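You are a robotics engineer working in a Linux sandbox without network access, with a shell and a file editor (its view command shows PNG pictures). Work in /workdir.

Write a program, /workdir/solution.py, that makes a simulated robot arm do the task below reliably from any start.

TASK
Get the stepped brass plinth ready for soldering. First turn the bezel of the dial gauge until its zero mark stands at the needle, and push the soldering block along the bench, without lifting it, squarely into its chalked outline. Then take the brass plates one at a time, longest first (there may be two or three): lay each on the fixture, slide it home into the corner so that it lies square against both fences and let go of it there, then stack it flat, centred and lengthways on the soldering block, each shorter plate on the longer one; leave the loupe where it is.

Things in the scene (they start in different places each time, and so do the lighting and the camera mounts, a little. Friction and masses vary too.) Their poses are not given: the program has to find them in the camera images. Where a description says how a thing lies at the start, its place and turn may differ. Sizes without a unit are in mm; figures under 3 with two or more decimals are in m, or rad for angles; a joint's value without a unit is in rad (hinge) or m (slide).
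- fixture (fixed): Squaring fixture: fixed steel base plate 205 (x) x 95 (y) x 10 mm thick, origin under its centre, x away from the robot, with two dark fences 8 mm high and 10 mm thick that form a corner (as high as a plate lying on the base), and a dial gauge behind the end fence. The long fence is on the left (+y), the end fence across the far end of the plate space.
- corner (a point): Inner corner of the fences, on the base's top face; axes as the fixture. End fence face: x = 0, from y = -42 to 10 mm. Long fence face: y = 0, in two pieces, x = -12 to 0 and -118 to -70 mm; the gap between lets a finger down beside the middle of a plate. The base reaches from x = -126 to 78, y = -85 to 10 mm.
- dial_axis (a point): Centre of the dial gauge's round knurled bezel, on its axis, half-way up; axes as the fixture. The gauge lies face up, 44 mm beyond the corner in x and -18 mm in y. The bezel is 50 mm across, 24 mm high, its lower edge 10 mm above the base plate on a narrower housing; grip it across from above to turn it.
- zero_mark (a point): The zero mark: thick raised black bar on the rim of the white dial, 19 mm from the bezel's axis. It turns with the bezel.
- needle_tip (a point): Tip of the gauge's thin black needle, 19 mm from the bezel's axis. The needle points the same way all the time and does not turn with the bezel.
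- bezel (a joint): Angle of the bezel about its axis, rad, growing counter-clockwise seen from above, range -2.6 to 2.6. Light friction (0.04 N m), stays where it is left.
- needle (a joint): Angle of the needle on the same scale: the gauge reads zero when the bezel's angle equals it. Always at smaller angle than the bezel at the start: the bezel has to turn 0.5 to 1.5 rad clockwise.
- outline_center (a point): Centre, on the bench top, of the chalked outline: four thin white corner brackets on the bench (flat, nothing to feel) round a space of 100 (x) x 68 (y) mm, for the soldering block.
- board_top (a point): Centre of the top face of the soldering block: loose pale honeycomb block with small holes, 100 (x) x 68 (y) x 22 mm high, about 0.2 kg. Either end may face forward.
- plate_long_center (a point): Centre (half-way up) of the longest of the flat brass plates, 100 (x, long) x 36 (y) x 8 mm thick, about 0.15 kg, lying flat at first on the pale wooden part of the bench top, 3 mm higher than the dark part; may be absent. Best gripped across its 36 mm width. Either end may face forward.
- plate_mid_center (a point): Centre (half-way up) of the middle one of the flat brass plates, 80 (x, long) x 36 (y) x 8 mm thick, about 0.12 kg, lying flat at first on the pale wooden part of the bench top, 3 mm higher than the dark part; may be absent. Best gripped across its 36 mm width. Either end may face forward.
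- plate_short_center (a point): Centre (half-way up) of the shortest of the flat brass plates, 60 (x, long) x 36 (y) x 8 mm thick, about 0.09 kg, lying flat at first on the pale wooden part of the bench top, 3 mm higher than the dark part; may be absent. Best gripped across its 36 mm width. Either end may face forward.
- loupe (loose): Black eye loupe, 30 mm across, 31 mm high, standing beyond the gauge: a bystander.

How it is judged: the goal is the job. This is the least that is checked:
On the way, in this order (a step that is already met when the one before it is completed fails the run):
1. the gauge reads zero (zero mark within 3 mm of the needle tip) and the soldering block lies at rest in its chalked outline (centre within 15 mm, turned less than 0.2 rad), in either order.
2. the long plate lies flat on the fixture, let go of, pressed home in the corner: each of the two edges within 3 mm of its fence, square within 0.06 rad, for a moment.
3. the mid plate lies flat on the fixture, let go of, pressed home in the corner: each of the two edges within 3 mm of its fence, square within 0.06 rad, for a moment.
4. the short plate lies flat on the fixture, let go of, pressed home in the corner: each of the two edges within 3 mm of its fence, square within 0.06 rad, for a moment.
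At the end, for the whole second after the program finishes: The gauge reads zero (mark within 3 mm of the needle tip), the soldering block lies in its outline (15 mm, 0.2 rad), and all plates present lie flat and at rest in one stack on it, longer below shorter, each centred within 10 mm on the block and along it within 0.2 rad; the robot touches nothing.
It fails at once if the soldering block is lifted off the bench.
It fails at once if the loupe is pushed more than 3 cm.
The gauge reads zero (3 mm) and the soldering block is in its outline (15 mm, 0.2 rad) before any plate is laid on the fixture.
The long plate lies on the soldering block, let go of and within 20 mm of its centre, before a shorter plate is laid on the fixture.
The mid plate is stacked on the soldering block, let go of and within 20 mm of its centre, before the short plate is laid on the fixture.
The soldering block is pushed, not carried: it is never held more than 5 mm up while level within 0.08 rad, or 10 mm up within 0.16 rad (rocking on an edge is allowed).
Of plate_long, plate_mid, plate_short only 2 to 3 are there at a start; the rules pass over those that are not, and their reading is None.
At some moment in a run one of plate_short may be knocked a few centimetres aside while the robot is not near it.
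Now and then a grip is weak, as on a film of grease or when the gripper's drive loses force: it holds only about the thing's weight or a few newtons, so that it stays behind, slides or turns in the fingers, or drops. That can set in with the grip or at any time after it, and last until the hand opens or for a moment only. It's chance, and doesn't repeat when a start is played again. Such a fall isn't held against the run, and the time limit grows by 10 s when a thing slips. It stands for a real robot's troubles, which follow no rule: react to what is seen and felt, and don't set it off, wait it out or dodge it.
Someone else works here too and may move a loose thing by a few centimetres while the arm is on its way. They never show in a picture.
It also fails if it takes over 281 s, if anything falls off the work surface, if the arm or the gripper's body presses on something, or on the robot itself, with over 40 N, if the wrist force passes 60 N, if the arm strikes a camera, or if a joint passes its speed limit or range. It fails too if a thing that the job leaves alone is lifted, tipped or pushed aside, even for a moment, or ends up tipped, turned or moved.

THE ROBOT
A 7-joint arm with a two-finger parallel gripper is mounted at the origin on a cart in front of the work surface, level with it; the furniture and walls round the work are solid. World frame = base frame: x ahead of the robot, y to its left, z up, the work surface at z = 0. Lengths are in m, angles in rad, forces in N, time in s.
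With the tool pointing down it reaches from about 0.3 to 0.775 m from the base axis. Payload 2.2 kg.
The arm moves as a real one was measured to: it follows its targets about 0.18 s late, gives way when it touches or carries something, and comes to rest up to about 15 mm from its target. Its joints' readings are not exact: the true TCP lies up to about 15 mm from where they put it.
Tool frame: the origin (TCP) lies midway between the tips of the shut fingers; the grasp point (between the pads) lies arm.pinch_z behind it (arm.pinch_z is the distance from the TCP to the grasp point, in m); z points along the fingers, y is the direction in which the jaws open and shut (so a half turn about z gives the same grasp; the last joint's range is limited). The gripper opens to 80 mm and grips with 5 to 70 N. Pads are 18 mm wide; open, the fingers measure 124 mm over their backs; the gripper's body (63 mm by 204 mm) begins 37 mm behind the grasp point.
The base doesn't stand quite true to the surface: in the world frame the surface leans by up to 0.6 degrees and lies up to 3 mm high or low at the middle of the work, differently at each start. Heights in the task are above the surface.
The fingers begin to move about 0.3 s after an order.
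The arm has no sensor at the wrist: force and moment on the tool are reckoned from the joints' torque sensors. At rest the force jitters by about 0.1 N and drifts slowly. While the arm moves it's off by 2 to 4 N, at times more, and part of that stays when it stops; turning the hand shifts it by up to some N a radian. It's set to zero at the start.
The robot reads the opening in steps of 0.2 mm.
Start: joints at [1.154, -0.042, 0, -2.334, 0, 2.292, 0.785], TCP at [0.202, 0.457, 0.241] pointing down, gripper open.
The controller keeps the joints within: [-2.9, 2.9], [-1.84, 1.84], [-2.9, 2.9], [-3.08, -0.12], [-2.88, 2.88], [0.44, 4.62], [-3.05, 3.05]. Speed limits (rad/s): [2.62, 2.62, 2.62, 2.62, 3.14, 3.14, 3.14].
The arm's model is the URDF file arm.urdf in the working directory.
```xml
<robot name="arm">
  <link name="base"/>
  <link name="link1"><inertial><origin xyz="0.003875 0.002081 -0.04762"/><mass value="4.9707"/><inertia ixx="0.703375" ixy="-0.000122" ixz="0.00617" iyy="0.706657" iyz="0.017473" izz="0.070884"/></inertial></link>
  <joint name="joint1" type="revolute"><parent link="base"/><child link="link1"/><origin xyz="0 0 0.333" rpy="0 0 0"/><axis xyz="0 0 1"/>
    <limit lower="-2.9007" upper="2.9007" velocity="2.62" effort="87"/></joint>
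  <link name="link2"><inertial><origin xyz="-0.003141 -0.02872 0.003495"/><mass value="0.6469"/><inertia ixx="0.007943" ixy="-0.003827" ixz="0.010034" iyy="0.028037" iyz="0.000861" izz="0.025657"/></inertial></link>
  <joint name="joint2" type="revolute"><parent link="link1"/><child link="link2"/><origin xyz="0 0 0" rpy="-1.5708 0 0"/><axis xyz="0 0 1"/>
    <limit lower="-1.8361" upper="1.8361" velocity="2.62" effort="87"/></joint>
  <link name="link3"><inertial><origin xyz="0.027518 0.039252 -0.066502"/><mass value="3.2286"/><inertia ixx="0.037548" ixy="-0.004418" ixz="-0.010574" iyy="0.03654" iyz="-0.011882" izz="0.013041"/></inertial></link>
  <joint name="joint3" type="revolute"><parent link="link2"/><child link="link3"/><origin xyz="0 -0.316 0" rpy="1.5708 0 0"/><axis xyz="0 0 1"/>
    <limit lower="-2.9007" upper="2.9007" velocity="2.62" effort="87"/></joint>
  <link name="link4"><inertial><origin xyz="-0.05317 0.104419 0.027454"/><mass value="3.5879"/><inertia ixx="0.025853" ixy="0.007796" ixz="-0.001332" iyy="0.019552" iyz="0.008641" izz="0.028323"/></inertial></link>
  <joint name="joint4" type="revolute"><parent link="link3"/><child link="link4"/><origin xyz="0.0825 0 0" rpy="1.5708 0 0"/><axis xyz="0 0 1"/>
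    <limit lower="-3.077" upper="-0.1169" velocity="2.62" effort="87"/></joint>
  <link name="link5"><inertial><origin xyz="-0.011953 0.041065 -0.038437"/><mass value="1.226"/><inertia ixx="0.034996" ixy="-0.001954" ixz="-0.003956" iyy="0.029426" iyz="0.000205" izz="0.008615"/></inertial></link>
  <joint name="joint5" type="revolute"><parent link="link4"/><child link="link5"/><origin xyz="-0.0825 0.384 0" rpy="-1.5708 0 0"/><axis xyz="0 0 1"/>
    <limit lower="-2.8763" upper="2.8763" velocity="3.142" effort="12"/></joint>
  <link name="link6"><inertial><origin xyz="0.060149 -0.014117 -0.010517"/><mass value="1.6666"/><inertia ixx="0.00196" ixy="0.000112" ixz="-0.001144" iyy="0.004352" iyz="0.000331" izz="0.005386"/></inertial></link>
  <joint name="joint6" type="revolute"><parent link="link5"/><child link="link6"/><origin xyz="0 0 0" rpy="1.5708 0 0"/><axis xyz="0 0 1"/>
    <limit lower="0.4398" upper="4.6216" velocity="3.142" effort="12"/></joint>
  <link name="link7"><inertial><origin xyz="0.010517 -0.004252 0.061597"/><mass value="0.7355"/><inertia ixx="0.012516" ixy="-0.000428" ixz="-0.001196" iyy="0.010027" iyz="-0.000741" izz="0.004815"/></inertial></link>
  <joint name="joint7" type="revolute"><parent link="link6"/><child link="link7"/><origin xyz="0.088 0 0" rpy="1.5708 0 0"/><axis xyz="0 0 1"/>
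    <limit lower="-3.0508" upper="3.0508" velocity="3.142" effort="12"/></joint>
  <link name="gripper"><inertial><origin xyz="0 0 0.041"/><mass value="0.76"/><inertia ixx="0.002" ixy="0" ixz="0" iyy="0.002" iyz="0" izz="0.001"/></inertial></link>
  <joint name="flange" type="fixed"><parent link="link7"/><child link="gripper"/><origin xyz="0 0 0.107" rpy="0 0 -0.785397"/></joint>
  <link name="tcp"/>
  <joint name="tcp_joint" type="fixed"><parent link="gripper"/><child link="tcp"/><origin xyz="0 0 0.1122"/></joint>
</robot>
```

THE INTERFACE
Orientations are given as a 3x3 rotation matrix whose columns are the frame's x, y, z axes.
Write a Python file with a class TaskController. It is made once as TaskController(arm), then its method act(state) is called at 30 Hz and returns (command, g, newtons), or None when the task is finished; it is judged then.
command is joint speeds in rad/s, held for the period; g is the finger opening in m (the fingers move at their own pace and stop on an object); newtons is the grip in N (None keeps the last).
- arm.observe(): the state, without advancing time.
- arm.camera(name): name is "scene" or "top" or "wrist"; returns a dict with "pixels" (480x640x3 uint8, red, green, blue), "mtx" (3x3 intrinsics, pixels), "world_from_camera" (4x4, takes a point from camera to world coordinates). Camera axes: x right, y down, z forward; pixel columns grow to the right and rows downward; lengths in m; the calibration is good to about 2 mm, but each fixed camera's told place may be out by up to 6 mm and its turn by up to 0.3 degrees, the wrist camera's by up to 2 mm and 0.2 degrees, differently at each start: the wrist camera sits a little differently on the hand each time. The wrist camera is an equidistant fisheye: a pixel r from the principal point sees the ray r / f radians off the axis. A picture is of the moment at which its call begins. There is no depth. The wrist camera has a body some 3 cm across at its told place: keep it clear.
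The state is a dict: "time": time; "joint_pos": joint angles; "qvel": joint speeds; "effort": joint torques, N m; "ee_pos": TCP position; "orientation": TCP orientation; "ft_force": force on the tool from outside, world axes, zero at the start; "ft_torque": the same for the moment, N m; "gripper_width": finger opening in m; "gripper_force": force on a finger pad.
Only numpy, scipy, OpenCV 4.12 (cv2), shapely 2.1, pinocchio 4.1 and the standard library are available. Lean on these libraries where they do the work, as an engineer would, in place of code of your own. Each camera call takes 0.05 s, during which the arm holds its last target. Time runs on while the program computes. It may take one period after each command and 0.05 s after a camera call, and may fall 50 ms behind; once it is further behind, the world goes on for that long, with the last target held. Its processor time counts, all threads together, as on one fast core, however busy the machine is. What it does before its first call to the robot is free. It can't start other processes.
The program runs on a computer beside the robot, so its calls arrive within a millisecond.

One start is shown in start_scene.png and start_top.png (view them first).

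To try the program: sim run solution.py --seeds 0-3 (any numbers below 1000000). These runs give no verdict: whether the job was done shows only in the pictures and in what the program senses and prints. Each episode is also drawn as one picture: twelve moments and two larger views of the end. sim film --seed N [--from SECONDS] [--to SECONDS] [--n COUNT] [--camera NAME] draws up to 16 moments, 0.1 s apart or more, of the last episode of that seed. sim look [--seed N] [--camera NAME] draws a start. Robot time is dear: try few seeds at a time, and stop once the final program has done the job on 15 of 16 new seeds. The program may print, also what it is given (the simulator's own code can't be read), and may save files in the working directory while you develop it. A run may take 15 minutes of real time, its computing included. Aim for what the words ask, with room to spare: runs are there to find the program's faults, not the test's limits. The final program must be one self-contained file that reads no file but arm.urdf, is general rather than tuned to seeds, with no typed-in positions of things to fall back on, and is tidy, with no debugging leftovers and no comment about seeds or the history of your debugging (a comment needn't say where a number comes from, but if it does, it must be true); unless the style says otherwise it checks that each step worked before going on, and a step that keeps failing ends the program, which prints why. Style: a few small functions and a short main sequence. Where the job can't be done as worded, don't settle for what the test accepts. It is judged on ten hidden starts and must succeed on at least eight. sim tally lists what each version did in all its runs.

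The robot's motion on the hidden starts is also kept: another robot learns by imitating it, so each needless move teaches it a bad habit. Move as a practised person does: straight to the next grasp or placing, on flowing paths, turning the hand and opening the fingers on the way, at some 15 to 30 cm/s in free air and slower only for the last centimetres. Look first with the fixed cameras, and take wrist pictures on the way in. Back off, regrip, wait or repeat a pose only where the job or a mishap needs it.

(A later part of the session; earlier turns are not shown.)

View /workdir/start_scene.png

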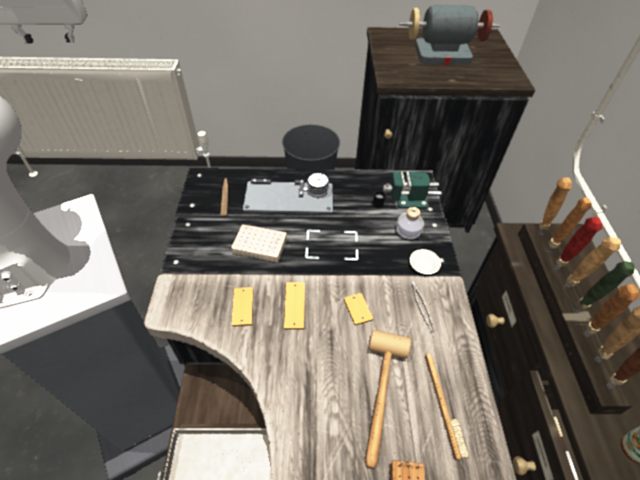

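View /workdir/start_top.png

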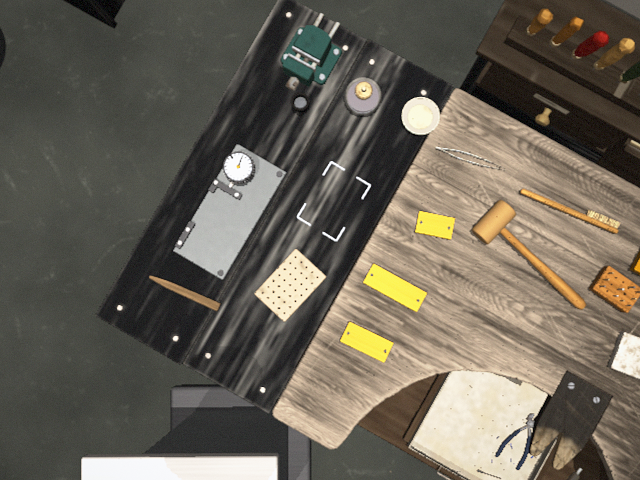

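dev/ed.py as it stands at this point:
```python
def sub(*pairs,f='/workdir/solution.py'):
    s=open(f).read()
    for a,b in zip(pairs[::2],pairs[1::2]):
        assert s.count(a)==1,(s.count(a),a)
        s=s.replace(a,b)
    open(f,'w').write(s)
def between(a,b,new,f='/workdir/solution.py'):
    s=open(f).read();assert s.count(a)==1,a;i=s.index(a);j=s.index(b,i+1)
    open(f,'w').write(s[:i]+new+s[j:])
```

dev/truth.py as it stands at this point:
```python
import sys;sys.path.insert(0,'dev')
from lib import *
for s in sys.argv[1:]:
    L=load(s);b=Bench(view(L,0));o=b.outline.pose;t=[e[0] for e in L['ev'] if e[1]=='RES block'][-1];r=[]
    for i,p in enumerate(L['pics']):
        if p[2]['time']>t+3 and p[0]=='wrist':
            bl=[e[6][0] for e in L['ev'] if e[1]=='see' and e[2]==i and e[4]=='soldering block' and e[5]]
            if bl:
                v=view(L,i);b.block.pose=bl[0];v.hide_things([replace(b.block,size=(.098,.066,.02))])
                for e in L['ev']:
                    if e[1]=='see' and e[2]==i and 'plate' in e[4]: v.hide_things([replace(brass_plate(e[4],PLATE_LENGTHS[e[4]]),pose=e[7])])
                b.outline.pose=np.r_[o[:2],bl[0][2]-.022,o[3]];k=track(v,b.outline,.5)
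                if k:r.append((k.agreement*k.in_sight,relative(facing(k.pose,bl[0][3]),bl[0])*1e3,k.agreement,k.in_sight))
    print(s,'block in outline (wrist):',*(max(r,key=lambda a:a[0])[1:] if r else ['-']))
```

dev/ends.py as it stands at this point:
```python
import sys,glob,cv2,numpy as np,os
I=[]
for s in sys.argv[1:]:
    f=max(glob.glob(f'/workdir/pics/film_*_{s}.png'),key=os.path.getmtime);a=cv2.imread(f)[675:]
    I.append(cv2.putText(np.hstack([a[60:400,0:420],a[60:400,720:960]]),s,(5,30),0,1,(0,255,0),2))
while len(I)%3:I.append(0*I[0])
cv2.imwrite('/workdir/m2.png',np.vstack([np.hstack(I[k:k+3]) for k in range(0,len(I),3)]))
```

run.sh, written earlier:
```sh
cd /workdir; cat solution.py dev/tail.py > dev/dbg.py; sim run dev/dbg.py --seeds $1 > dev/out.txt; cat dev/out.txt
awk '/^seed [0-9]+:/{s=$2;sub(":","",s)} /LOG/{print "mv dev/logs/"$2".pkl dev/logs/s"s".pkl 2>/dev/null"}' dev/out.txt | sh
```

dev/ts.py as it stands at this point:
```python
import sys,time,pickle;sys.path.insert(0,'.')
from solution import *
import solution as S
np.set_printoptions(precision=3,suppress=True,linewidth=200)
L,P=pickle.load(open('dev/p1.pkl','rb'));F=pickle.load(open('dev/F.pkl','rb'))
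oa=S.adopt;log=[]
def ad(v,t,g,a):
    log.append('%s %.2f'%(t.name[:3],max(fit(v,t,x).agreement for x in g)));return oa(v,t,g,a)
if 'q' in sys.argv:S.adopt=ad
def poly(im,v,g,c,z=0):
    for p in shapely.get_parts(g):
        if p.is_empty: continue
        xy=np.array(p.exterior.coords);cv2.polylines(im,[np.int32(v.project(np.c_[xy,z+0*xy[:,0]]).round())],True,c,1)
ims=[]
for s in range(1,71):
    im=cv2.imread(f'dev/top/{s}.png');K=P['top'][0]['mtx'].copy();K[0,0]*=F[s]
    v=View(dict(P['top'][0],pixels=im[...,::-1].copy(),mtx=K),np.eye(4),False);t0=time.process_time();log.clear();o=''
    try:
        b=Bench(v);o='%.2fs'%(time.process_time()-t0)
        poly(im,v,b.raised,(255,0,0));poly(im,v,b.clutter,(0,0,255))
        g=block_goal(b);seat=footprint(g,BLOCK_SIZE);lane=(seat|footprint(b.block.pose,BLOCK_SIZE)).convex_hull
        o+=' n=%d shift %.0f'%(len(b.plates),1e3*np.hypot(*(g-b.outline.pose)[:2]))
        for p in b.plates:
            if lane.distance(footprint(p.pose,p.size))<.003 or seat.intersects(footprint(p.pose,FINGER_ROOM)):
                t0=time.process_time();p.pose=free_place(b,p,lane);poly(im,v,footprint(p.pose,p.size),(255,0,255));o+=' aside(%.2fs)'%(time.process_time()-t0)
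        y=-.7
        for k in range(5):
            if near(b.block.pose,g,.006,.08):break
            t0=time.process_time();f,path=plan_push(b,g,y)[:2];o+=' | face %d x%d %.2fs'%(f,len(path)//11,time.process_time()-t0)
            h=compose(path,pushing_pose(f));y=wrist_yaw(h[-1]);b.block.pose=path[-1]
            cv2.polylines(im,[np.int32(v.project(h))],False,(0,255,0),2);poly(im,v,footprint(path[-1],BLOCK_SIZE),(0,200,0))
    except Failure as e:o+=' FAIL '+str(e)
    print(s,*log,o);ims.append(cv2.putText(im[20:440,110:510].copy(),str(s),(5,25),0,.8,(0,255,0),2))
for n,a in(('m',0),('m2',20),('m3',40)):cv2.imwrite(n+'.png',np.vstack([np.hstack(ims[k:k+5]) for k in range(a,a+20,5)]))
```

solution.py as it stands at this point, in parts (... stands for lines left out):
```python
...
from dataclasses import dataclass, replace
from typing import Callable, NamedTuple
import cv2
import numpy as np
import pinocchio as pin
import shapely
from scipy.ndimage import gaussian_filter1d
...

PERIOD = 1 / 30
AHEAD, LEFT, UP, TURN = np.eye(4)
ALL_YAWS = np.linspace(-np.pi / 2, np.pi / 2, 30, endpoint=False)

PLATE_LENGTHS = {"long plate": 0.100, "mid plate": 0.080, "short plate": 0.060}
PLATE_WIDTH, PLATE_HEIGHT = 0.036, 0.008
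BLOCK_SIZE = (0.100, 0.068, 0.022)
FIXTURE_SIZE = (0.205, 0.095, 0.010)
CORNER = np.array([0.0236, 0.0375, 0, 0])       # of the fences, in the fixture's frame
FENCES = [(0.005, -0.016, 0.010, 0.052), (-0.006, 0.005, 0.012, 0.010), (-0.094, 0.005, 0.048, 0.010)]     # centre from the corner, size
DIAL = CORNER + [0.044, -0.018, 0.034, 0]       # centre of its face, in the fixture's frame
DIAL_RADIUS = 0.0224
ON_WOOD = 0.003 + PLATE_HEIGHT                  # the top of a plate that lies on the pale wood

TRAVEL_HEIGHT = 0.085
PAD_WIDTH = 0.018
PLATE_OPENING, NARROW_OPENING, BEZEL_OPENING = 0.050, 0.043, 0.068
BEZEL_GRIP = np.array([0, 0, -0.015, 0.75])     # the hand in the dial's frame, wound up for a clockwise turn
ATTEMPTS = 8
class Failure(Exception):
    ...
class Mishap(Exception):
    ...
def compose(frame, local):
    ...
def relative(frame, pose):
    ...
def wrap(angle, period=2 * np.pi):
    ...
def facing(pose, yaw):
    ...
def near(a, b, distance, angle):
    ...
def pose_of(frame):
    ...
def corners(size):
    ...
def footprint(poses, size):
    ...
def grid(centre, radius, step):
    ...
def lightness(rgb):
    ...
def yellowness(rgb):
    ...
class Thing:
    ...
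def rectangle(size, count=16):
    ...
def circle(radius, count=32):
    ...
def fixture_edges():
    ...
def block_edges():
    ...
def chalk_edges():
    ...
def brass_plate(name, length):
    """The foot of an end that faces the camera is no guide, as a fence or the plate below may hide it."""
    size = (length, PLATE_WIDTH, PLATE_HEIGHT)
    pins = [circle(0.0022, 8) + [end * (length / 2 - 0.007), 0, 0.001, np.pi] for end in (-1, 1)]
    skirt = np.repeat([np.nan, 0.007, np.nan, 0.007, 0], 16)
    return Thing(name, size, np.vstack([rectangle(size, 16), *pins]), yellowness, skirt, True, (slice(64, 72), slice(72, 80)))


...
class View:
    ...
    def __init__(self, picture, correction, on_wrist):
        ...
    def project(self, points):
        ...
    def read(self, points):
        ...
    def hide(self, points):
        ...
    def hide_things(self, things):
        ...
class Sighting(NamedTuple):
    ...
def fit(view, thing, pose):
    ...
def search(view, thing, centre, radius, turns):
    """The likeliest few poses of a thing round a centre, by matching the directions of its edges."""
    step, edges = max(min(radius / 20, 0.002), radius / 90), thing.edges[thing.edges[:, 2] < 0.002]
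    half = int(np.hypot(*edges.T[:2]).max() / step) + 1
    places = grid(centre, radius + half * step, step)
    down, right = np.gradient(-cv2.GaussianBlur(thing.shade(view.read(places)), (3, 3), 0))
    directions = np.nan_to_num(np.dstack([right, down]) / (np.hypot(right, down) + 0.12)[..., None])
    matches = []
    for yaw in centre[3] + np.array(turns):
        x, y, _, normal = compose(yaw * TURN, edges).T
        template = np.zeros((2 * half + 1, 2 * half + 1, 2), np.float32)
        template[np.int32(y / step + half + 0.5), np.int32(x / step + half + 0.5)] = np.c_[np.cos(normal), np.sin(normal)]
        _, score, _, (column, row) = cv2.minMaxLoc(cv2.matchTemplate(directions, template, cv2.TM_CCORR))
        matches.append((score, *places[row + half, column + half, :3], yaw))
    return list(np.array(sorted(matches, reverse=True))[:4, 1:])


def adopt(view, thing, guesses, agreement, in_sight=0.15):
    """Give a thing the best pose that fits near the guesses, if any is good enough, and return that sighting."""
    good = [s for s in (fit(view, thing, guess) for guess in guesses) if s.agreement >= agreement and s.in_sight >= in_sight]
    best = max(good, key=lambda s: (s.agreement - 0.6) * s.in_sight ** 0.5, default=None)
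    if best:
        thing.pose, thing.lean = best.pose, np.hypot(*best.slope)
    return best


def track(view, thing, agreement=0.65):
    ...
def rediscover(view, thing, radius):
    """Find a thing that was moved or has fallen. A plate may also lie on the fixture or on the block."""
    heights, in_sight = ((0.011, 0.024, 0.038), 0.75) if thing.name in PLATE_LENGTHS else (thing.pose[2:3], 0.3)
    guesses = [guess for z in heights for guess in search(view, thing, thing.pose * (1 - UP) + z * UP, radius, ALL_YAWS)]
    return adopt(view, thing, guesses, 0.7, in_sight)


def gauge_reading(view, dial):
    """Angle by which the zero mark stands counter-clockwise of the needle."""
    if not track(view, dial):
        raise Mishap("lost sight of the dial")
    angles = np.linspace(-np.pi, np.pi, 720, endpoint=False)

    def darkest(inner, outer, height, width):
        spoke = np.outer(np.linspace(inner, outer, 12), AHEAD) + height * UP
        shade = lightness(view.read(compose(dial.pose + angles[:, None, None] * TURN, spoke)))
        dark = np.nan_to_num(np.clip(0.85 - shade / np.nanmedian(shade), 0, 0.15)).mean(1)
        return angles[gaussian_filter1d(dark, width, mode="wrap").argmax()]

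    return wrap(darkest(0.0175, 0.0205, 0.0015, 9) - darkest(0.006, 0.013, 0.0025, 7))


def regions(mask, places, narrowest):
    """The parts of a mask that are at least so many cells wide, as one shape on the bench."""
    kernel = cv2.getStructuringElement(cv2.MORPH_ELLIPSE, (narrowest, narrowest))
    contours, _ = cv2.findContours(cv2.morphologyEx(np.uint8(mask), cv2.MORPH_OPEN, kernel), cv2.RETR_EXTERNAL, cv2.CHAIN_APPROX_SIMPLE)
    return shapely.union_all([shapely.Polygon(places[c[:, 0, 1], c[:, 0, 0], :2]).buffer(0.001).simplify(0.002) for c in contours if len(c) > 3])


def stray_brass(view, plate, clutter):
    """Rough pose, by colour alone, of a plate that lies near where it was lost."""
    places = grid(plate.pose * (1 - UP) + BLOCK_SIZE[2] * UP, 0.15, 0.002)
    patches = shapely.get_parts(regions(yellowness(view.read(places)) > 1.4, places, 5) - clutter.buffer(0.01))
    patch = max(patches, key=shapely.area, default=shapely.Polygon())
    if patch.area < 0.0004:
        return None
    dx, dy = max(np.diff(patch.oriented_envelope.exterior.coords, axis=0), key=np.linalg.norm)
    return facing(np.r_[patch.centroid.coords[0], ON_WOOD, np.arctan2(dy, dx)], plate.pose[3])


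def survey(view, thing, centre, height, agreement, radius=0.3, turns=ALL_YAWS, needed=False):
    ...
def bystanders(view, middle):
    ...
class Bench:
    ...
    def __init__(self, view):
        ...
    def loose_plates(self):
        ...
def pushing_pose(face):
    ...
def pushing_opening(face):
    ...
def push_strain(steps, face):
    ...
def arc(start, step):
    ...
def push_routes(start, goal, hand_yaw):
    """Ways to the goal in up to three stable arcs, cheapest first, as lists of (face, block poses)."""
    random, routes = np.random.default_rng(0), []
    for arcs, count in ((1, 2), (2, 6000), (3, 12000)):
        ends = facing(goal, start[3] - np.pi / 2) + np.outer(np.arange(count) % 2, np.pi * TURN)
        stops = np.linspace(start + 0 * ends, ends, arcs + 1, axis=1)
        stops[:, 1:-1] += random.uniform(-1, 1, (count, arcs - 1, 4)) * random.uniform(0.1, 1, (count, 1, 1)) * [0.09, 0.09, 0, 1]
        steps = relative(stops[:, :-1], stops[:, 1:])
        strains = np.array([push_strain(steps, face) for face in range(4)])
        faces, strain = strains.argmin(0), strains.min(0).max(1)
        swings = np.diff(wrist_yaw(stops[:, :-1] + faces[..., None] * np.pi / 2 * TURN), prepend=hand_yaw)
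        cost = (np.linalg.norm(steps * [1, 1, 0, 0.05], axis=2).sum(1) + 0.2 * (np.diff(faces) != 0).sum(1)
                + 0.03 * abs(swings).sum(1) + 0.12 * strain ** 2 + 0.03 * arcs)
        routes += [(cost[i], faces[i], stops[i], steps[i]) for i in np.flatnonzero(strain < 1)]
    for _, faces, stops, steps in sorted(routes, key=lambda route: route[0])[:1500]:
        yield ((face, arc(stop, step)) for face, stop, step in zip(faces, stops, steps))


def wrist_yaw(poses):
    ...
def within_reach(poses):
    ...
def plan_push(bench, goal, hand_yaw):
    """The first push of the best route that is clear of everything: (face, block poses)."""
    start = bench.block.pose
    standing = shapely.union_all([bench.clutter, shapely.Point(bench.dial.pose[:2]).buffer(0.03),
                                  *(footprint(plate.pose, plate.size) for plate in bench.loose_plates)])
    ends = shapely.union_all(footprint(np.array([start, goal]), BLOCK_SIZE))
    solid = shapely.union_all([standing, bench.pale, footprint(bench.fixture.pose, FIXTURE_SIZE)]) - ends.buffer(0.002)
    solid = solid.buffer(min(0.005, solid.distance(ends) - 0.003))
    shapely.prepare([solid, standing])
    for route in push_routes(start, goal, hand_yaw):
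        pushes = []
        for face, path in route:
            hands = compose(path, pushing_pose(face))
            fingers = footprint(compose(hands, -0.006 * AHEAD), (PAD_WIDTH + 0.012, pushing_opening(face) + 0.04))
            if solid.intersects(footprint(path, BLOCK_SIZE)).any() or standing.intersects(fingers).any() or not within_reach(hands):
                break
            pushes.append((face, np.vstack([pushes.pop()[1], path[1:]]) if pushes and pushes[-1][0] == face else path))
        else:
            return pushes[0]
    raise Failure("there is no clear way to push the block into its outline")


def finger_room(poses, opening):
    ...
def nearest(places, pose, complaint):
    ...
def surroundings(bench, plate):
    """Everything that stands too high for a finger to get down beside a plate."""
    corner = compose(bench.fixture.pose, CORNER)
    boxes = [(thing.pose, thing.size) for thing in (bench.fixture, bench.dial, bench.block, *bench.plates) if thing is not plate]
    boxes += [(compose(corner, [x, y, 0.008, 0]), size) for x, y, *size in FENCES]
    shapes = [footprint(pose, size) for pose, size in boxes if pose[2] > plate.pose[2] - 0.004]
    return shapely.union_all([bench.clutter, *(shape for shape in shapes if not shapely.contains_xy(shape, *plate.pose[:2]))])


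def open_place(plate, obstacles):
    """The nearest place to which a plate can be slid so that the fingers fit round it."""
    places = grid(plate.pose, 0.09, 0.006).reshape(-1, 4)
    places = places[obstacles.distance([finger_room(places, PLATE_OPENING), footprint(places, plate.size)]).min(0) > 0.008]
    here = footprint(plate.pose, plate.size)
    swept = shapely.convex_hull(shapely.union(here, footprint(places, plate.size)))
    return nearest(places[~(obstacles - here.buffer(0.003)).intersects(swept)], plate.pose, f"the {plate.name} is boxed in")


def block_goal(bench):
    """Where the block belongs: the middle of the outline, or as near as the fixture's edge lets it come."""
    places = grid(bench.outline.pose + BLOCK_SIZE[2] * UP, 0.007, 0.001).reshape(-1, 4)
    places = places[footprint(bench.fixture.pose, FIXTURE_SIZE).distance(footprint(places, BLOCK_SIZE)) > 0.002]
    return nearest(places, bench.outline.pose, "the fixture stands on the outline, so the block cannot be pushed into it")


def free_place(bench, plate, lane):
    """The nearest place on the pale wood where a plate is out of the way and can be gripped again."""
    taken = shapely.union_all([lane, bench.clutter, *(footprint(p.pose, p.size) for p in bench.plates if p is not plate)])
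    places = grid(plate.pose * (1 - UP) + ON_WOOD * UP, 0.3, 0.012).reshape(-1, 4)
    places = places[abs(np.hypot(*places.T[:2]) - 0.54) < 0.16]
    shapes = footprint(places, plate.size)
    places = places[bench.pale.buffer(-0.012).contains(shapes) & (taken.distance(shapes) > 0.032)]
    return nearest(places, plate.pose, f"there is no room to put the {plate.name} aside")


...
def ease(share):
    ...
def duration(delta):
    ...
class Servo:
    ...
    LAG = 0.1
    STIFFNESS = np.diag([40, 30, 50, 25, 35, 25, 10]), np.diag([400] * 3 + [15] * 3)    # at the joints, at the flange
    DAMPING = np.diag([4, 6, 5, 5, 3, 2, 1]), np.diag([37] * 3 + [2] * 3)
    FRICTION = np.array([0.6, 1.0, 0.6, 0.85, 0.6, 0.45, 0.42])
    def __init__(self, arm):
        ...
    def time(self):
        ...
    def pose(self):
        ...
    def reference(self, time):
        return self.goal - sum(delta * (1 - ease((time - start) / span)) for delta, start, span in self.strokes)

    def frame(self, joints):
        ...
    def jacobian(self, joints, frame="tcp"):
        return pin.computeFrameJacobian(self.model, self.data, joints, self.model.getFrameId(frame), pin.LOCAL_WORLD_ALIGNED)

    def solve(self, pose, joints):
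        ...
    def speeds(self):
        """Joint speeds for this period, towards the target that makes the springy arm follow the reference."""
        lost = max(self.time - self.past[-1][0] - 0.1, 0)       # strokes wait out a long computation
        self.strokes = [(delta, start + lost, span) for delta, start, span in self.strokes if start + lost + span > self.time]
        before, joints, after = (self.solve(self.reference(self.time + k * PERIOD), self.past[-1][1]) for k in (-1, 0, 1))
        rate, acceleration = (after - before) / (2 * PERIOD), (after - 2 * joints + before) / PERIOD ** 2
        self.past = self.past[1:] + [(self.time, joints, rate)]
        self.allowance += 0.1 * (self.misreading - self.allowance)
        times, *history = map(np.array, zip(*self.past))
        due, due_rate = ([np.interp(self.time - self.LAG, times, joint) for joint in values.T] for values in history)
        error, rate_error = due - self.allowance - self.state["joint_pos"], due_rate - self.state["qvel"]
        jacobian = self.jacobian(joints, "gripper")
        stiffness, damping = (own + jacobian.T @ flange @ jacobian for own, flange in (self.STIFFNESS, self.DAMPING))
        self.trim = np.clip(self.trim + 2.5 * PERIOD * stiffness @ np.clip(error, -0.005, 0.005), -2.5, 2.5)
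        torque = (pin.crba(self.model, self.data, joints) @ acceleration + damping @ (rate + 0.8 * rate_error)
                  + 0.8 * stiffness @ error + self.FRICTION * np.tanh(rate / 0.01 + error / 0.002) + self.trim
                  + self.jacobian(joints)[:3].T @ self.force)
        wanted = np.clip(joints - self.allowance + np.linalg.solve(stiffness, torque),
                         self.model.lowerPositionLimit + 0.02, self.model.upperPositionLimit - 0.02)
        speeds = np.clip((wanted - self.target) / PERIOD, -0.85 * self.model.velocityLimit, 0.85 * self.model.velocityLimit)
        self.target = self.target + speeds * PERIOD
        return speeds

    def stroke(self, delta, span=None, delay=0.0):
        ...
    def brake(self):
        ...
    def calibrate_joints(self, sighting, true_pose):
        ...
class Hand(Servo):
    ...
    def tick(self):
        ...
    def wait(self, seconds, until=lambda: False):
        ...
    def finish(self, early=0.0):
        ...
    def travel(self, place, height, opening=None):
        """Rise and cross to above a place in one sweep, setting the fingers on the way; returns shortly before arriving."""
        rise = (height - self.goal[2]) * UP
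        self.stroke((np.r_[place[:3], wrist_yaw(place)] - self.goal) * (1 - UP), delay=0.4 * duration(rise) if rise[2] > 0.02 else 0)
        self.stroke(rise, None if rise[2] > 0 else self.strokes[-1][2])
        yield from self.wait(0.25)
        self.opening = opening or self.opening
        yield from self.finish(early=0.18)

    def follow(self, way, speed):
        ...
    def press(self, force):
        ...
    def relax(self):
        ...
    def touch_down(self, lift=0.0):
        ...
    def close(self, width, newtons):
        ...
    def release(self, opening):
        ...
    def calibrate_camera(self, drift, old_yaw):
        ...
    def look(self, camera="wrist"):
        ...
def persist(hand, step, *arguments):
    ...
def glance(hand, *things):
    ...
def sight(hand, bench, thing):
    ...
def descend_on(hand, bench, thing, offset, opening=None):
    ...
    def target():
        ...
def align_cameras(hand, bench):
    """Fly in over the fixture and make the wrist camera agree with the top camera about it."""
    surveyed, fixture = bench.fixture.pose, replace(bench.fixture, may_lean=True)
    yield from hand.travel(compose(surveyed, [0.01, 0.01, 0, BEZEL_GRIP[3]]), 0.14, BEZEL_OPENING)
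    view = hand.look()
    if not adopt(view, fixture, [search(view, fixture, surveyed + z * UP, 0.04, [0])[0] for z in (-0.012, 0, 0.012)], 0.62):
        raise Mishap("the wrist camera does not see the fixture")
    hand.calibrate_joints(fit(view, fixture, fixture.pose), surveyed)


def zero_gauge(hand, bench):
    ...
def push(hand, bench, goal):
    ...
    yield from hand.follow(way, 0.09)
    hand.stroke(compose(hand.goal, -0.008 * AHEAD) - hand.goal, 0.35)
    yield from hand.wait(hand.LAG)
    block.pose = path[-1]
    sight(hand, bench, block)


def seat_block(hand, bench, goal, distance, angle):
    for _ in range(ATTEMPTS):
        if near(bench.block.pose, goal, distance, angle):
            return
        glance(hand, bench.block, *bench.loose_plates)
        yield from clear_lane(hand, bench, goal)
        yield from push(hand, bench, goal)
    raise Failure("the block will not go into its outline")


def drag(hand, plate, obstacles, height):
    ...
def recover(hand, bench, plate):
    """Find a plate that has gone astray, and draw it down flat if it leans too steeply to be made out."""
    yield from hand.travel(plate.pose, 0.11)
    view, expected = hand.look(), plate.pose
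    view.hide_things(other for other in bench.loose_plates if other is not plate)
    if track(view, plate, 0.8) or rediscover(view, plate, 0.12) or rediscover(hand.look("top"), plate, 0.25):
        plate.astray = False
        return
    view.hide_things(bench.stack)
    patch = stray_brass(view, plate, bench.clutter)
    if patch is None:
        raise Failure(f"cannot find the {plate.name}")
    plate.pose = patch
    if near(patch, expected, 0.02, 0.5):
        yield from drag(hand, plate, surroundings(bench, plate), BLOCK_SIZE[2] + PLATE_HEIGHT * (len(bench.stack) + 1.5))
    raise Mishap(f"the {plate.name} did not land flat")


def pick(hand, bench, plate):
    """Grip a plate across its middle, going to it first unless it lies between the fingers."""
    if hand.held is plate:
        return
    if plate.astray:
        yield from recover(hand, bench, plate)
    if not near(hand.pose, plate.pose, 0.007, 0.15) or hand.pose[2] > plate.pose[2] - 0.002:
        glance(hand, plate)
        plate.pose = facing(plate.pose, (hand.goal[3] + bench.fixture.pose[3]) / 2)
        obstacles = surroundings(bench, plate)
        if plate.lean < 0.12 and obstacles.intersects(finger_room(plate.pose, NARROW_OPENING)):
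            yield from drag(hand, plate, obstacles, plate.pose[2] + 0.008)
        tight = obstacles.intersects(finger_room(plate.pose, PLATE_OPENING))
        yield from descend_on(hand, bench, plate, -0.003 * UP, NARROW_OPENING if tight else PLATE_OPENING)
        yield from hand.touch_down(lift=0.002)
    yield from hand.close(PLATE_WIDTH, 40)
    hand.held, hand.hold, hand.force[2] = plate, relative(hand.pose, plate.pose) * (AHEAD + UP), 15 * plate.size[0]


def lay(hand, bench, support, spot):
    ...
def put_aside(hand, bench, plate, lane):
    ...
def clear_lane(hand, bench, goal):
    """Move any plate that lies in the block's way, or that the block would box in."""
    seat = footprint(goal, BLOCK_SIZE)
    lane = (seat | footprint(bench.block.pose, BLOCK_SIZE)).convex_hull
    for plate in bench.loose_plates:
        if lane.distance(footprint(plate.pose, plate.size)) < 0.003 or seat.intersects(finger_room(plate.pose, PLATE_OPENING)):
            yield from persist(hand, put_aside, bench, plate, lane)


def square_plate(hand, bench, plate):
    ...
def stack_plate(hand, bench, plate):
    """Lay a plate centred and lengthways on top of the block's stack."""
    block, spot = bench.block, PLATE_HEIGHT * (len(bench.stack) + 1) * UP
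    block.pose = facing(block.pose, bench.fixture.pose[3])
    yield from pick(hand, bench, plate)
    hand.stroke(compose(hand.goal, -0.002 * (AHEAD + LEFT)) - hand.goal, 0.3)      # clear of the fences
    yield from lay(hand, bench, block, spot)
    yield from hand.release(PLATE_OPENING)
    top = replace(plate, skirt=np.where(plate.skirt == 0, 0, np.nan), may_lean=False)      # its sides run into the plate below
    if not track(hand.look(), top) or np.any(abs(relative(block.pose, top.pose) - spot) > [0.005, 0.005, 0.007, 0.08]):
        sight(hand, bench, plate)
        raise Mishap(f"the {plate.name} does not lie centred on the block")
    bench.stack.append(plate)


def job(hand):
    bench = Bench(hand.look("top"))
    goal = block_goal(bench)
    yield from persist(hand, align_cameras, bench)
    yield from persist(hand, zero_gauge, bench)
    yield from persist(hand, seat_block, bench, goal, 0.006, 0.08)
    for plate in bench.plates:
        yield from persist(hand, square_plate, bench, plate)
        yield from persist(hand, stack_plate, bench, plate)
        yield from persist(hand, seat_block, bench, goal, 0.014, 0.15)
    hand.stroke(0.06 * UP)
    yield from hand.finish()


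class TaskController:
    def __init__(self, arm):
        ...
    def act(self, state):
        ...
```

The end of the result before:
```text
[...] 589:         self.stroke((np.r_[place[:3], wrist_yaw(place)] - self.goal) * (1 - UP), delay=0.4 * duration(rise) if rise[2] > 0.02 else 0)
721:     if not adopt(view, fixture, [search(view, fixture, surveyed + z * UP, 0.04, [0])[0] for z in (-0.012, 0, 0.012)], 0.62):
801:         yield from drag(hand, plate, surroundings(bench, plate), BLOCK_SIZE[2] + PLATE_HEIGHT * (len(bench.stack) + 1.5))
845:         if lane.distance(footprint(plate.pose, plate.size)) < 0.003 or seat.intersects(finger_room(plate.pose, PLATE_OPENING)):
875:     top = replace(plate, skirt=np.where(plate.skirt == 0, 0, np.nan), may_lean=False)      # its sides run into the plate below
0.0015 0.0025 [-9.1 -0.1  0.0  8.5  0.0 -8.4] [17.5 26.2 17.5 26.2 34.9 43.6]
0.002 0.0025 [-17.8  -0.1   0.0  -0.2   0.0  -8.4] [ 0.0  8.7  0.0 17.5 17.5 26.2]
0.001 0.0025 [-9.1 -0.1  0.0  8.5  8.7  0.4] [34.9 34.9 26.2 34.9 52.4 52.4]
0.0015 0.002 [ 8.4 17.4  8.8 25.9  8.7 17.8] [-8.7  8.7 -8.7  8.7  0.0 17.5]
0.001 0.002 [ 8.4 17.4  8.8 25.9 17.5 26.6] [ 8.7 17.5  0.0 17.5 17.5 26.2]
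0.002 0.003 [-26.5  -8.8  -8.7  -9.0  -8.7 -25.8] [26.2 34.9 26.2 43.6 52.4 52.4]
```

```bash
cd /workdir/dev && python3 - <<'E'
from ed import *
sub('0.0025, 7)','0.0021, 7)',
'FENCES = [(0.005, -0.016, 0.010, 0.052), (-0.006, 0.005, 0.012, 0.010), (-0.094, 0.005, 0.048, 0.010)]     # centre from the corner, size',
'''FENCES = [(0.005, -0.016, 0.010, 0.052),        # centre (from the corner) and size
          (-0.006, 0.005, 0.012, 0.010), (-0.094, 0.005, 0.048, 0.010)]''',
'*pins]), yellowness, skirt, True, (slice(64, 72), slice(72, 80)))','*pins]), yellowness, skirt,\n                 may_lean=True, marks=(slice(64, 72), slice(72, 80)))',
'        template[np.int32(y / step + half + 0.5), np.int32(x / step + half + 0.5)] =','        template[tuple(np.int32(np.array([y, x]) / step + half + 0.5))] =',
'    good = [s for s in (fit(view, thing, guess) for guess in guesses) if','    sightings = [fit(view, thing, guess) for guess in guesses]\n    good = [s for s in sightings if',
'    guesses = [guess for z in heights for guess in search(view, thing, thing.pose * (1 - UP) + z * UP, radius, ALL_YAWS)]',
'    guesses = [guess for z in heights for guess in search(view, thing, at_height(thing.pose, z), radius, ALL_YAWS)]',
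'plate.pose * (1 - UP) + BLOCK_SIZE[2] * UP','at_height(plate.pose, BLOCK_SIZE[2])','plate.pose * (1 - UP) + ON_WOOD * UP','at_height(plate.pose, ON_WOOD)',
'def near(','def at_height(pose, z):\n    return np.r_[pose[:2], z, pose[3]]\n\n\ndef near(',
'    contours, _ = cv2.findContours(cv2.morphologyEx(np.uint8(mask), cv2.MORPH_OPEN, kernel), ','    opened = cv2.morphologyEx(np.uint8(mask), cv2.MORPH_OPEN, kernel)\n    contours, _ = cv2.findContours(opened, ',
'.simplify(0.002) for c in','.simplify(0.002)\n                              for c in',
'        stops[:, 1:-1] += random.uniform(-1, 1, (count, arcs - 1, 4)) * random.uniform(0.1, 1, (count, 1, 1)) * [0.09, 0.09, 0, 1]',
'        detours = random.uniform(-1, 1, (count, arcs - 1, 4)) * random.uniform(0.1, 1, (count, 1, 1))\n        stops[:, 1:-1] += detours * [0.09, 0.09, 0, 1]',
'            if solid.intersects(footprint(path, BLOCK_SIZE)).any() or standing.intersects(fingers).any() or not within_reach(hands):',
'            collides = solid.intersects(footprint(path, BLOCK_SIZE)).any() or standing.intersects(fingers).any()\n            if collides or not within_reach(hands):',
'    boxes = [(thing.pose, thing.size) for thing in (bench.fixture, bench.dial, bench.block, *bench.plates) if','    things = (bench.fixture, bench.dial, bench.block, *bench.plates)\n    boxes = [(thing.pose, thing.size) for thing in things if',
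'    return shapely.union_all([bench.clutter, *(shape for shape in shapes if not shapely.contains_xy(shape, *plate.pose[:2]))])',
'    beside = [shape for shape in shapes if not shapely.contains_xy(shape, *plate.pose[:2])]\n    return shapely.union_all([bench.clutter, *beside])',
'    places = places[obstacles.distance([finger_room(places, PLATE_OPENING), footprint(places, plate.size)]).min(0) > 0.008]',
'    gaps = obstacles.distance([finger_room(places, PLATE_OPENING), footprint(places, plate.size)])\n    places = places[gaps.min(0) > 0.008]',
'    return nearest(places[~(obstacles - here.buffer(0.003)).intersects(swept)], ','    blocked = (obstacles - here.buffer(0.003)).intersects(swept)\n    return nearest(places[~blocked], ',
'so the block cannot be pushed into it','so the block cannot go into it',
'    taken = shapely.union_all([lane, bench.clutter, *(footprint(p.pose, p.size) for p in bench.plates if p is not plate)])',
'    others = [footprint(other.pose, other.size) for other in bench.plates if other is not plate]\n    taken = shapely.union_all([lane, bench.clutter, *others])',
'joints, self.model.getFrameId(frame), pin','joints, self.model.getFrameId(frame),\n                                        pin',
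'in self.strokes if start + lost','in self.strokes\n                        if start + lost',
'self.past[-1][1]) for k in (-1','self.past[-1][1])\n                                 for k in (-1',
'        speeds = np.clip((wanted - self.target) / PERIOD, -0.85 * self.model.velocityLimit, 0.85 * self.model.velocityLimit)',
'        limit = 0.85 * self.model.velocityLimit\n        speeds = np.clip((wanted - self.target) / PERIOD, -limit, limit)',
'setting the fingers on the way; returns shortly before arriving.','setting the fingers on the way, until nearly there.',
'''        self.stroke((np.r_[place[:3], wrist_yaw(place)] - self.goal) * (1 - UP), delay=''','''        across = (np.r_[place[:3], wrist_yaw(place)] - self.goal) * (1 - UP)
        self.stroke(across, delay=''','None if rise[2] > 0 else self.strokes[-1][2])','duration(rise if rise[2] > 0 else across + rise))',
'    if not adopt(view, fixture, [search(view, fixture, surveyed + z * UP, 0.04, [0])[0] for z in (-0.012, 0, 0.012)], 0.62):',
'    guesses = [search(view, fixture, surveyed + z * UP, 0.04, [0])[0] for z in (-0.012, 0, 0.012)]\n    if not adopt(view, fixture, guesses, 0.62):',
'        yield from drag(hand, plate, surroundings(bench, plate), BLOCK_SIZE[2] + PLATE_HEIGHT * (len(bench.stack) + 1.5))',
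'        above_stack = BLOCK_SIZE[2] + PLATE_HEIGHT * (len(bench.stack) + 1.5)\n        yield from drag(hand, plate, surroundings(bench, plate), above_stack)',
'        if lane.distance(footprint(plate.pose, plate.size)) < 0.003 or seat','        in_the_way = lane.distance(footprint(plate.pose, plate.size)) < 0.003\n        if in_the_way or seat',
'    top = replace(plate, skirt=np.where(plate.skirt == 0, 0, np.nan), may_lean=False)      # its sides run into the plate below',
'    # On the stack its sides run into those of the plate below, so only the top face is a guide.\n    top = replace(plate, skirt=np.where(plate.skirt == 0, 0, np.nan), may_lean=False)',
'    hand.held, hand.hold, hand.force[2] = plate, relative(hand.pose, plate.pose) * (AHEAD + UP), 15 * plate.size[0]',
'    hand.held, hand.hold = plate, relative(hand.pose, plate.pose) * (AHEAD + UP)\n    hand.force[2] = PLATE_WEIGHT * plate.size[0]',
'BLOCK_SIZE = (','PLATE_WEIGHT = 15                               # newtons per metre of length\nBLOCK_SIZE = (',
'def seat_block(hand, bench, goal, distance, angle):\n','def seat_block(hand, bench, goal, distance, angle):\n    """Push the block until it lies within a distance and an angle of its goal."""\n',
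'goal, 0.014, 0.15)','goal, 0.014, 0.15)      # in case it has been moved')
sub('footprint(p.pose,FINGER_ROOM)','finger_room(p.pose,.05)','b.raised','b.pale',f='ts.py')
E
cd ..; awk 'length>120{print NR": "$0}' solution.py; OMP_NUM_THREADS=1 python3 dev/ts.py | grep -c face;  OMP_NUM_THREADS=1 python3 dev/ts.py | grep FAIL; for s in 70 20 40 25; do sh dev/run.sh $s | grep -v -e drawn -e LOG -e ' run$'; done; python3 dev/show.py 70,20,40,25 res; python3 dev/truth.py 70 20 40 25; python3 dev/ends.py 70 20 40 25
```

View /workdir/m2.png

```text
69
3 0.66s FAIL the fixture stands on the outline, so the block cannot go into it
seed 70: ran (51.57 s, 0.73 s of it while the program computed)
  peaks (forces smoothed over 0.04 s; joint_speed as a share of its limit): {'wrist_N': 13.87, 'joint_speed': 0.48}; upsets: ['solder_board was moved 34 mm at 3.3 s']
  printed:
seed 20: ran (58.78 s, 0.82 s of it while the program computed)
  peaks (forces smoothed over 0.04 s; joint_speed as a share of its limit): {'wrist_N': 12.86, 'joint_speed': 0.59}; upsets: ['solder_board was moved 26 mm at 2.8 s']
  printed:
    20.8 s: the long plate slipped out of the fingers
seed 40: ran (46.85 s, 0.75 s of it while the program computed)
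  peaks (forces smoothed over 0.04 s; joint_speed as a share of its limit): {'wrist_N': 16.98, 'joint_speed': 0.66}
  printed:
    30.6 s: lost sight of the soldering block
seed 25: ran (54.47 s, 0.72 s of it while the program computed)
  peaks (forces smoothed over 0.04 s; joint_speed as a share of its limit): {'wrist_N': 14.02, 'joint_speed': 0.54}
  printed:
    7.6 s: the gauge does not read zero
    12.1 s: the gauge does not read zero
    17.1 s: the gauge does not read zero
    21.2 s: the gauge does not read zero
    38.4 s: lost sight of the soldering block
== seed 70
4.42 gauge 2 0.829
6.67 gauge 3 0.009
7.25 gauge 4 0.0
13.50 RES block [-1.4 -3.2 20.4 -0.4]
21.60 RES home [-0.8 -0.4 -0.2 -7.7]
25.18 RES stack [-0.5 -0.4  8.6  3.2] 1.00 0.19
33.68 RES home [-0.7 -0.1 -0.0 -6.9]
37.17 RES stack [-0.9  0.4 17.2  1.8] 1.00 0.19
45.87 RES home [-0.3  0.6  0.6 -3.9]
49.42 RES stack [-1.3  0.9 24.1 -0.1] 1.00 0.17
== seed 20
4.22 gauge 2 0.846
6.50 gauge 3 -0.009
7.08 gauge 4 0.0
11.75 RES block [  62.1  -33.4   22.1 -518.4]
16.62 RES block [ 1.4 -0.7 22.2 -2.5]
20.82 !! the long plate slipped out of the fingers
20.82 RES home [  85.5 -449.0   -7.0  811.9]
29.88 RES home [ 0.1 -0.4 -0.3 -0.8]
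33.43 RES stack [-0.5 -0.3  8.2  3.3] 1.00 0.20
41.83 RES home [ 0.0 -0.4 -0.3 -3.9]
45.05 RES stack [-1.7 -0.6 16.6  5.0] 1.00 0.20
53.18 RES home [  0.1  -0.3   0.6 -10.7]
56.63 RES stack [-2.3 -0.3 24.3 -8.8] 1.00 0.25
== seed 40
4.42 gauge 2 1.091
6.88 gauge 3 -0.017
7.46 gauge 4 -0.026
12.40 RES block [ -19.8  -34.3   25.8 -312.5]
18.18 RES block [-3.0 -1.6 25.6  1.7]
27.08 RES home [-1.8 -0.7  2.0 -1.1]
30.58   #22 W soldering block NO  [ 549.5 -263.0   24.8 -464.7] d [-2.7  2.6 -0.8  0.4] slope [ 0.3 -0.1] 0.65 0.48 n2
30.58   #22 W soldering block NO  [ 549.5 -263.0   24.6 -464.8] d [-2.7  2.6 -1.0  0.3] slope [ 0.3 -0.1] 0.58 0.48 n4
30.58 !! lost sight of the soldering block
30.58 RES stack [-3.6  1.1 -1.0  0.3] 0.58 0.48
30.93   #23 W soldering block ok  [ 549.9 -261.9   25.4 -468.9] d [-2.3  3.8 -0.2 -3.9] slope [-0.0 -0.1] 0.72 0.42 n2
31.22   #24 W soldering block ok  [ 549.6 -261.5   24.3 -467.6] d [-0.3  0.3 -1.2  1.4] slope [-0.1 -0.1] 0.71 0.41 n2
32.50 RES stack [-0.6  2.1  8.8  9.2] 1.00 0.19
39.87 RES home [-0.2 -1.1  1.9 -0.2]
43.37   #35 W soldering block ok  [ 549.8 -263.0   25.8 -463.0] d [ 0.2 -1.5  1.5  4.6] slope [0.7 0.0] 0.71 0.46 n2
44.70 RES stack [-2.3  1.3 16.9  7.6] 1.00 0.20
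== seed 25
4.47 gauge 2 1.126
6.99 gauge 3 0.0
7.58 gauge 4 1.859
7.58 !! the gauge does not read zero
7.58 gauge 5 1.868
11.47 gauge 6 -1.876
12.06 gauge 7 -1.841
12.06 !! the gauge does not read zero
12.06 gauge 8 -1.85
16.56 gauge 9 -3.142
17.14 gauge 10 0.576
17.14 !! the gauge does not read zero
17.14 gauge 11 0.576
20.57 gauge 12 -0.532
21.16 gauge 13 -0.532
21.16 !! the gauge does not read zero
21.16 gauge 14 -0.532
23.49 gauge 15 0.0
24.07 gauge 16 0.009
28.92 RES block [ 0.5  0.9 23.8  2.4]
36.22 RES home [-0.7 -0.3  0.8 -1.7]
38.03   #27 W soldering block ok  [ 567.5 -248.5   22.5 -585.0] d [ 0.8 -0.4 -1.3 -1.7] slope [ 0.3 -0.1] 0.73 0.58 n2
38.35   #28 W soldering block NO  [ 567.2 -248.5   22.7 -584.5] d [-0.3 -0.0  0.2  0.5] slope [-0.0 -0.1] 0.65 0.46 n2
38.35   #28 W soldering block NO  [ 567.2 -248.5   22.7 -584.5] d [-0.3 -0.0  0.2  0.5] slope [-0.0 -0.1] 0.65 0.46 n4
38.35 !! lost sight of the soldering block
38.35 RES stack [-0.2 -0.2  0.2  0.5] 0.65 0.46
38.97   #29 W soldering block ok  [ 567.3 -248.6   22.6 -585.5] d [-0.2 -0.1  0.1 -0.5] slope [-0.3  0.0] 0.69 0.48 n2
39.28   #30 W soldering block ok  [ 567.4 -248.7   22.6 -584.6] d [ 0.1 -0.1 -0.0  1.0] slope [-0.2 -0.1] 0.71 0.46 n2
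40.47 RES stack [-0.4  0.2  8.3  2.0] 1.00 0.19
49.20 RES home [-0.5 -0.2  0.7 -2.9]
52.32 RES stack [-2.3  0.0 16.5  4.6] 1.00 0.17
70 block in outline (wrist): [-1.2 -0.9 19.2 -7.4] 1.0 0.40625
20 block in outline (wrist): [  0.0   1.1  21.9 -11.7] 1.0 0.2708333333333333
40 block in outline (wrist): [ 1.8  2.9 20.7  0.6] 1.0 0.3229166666666667
25 block in outline (wrist): [ 2.0  2.0 22.0  2.8] 1.0 0.25
```

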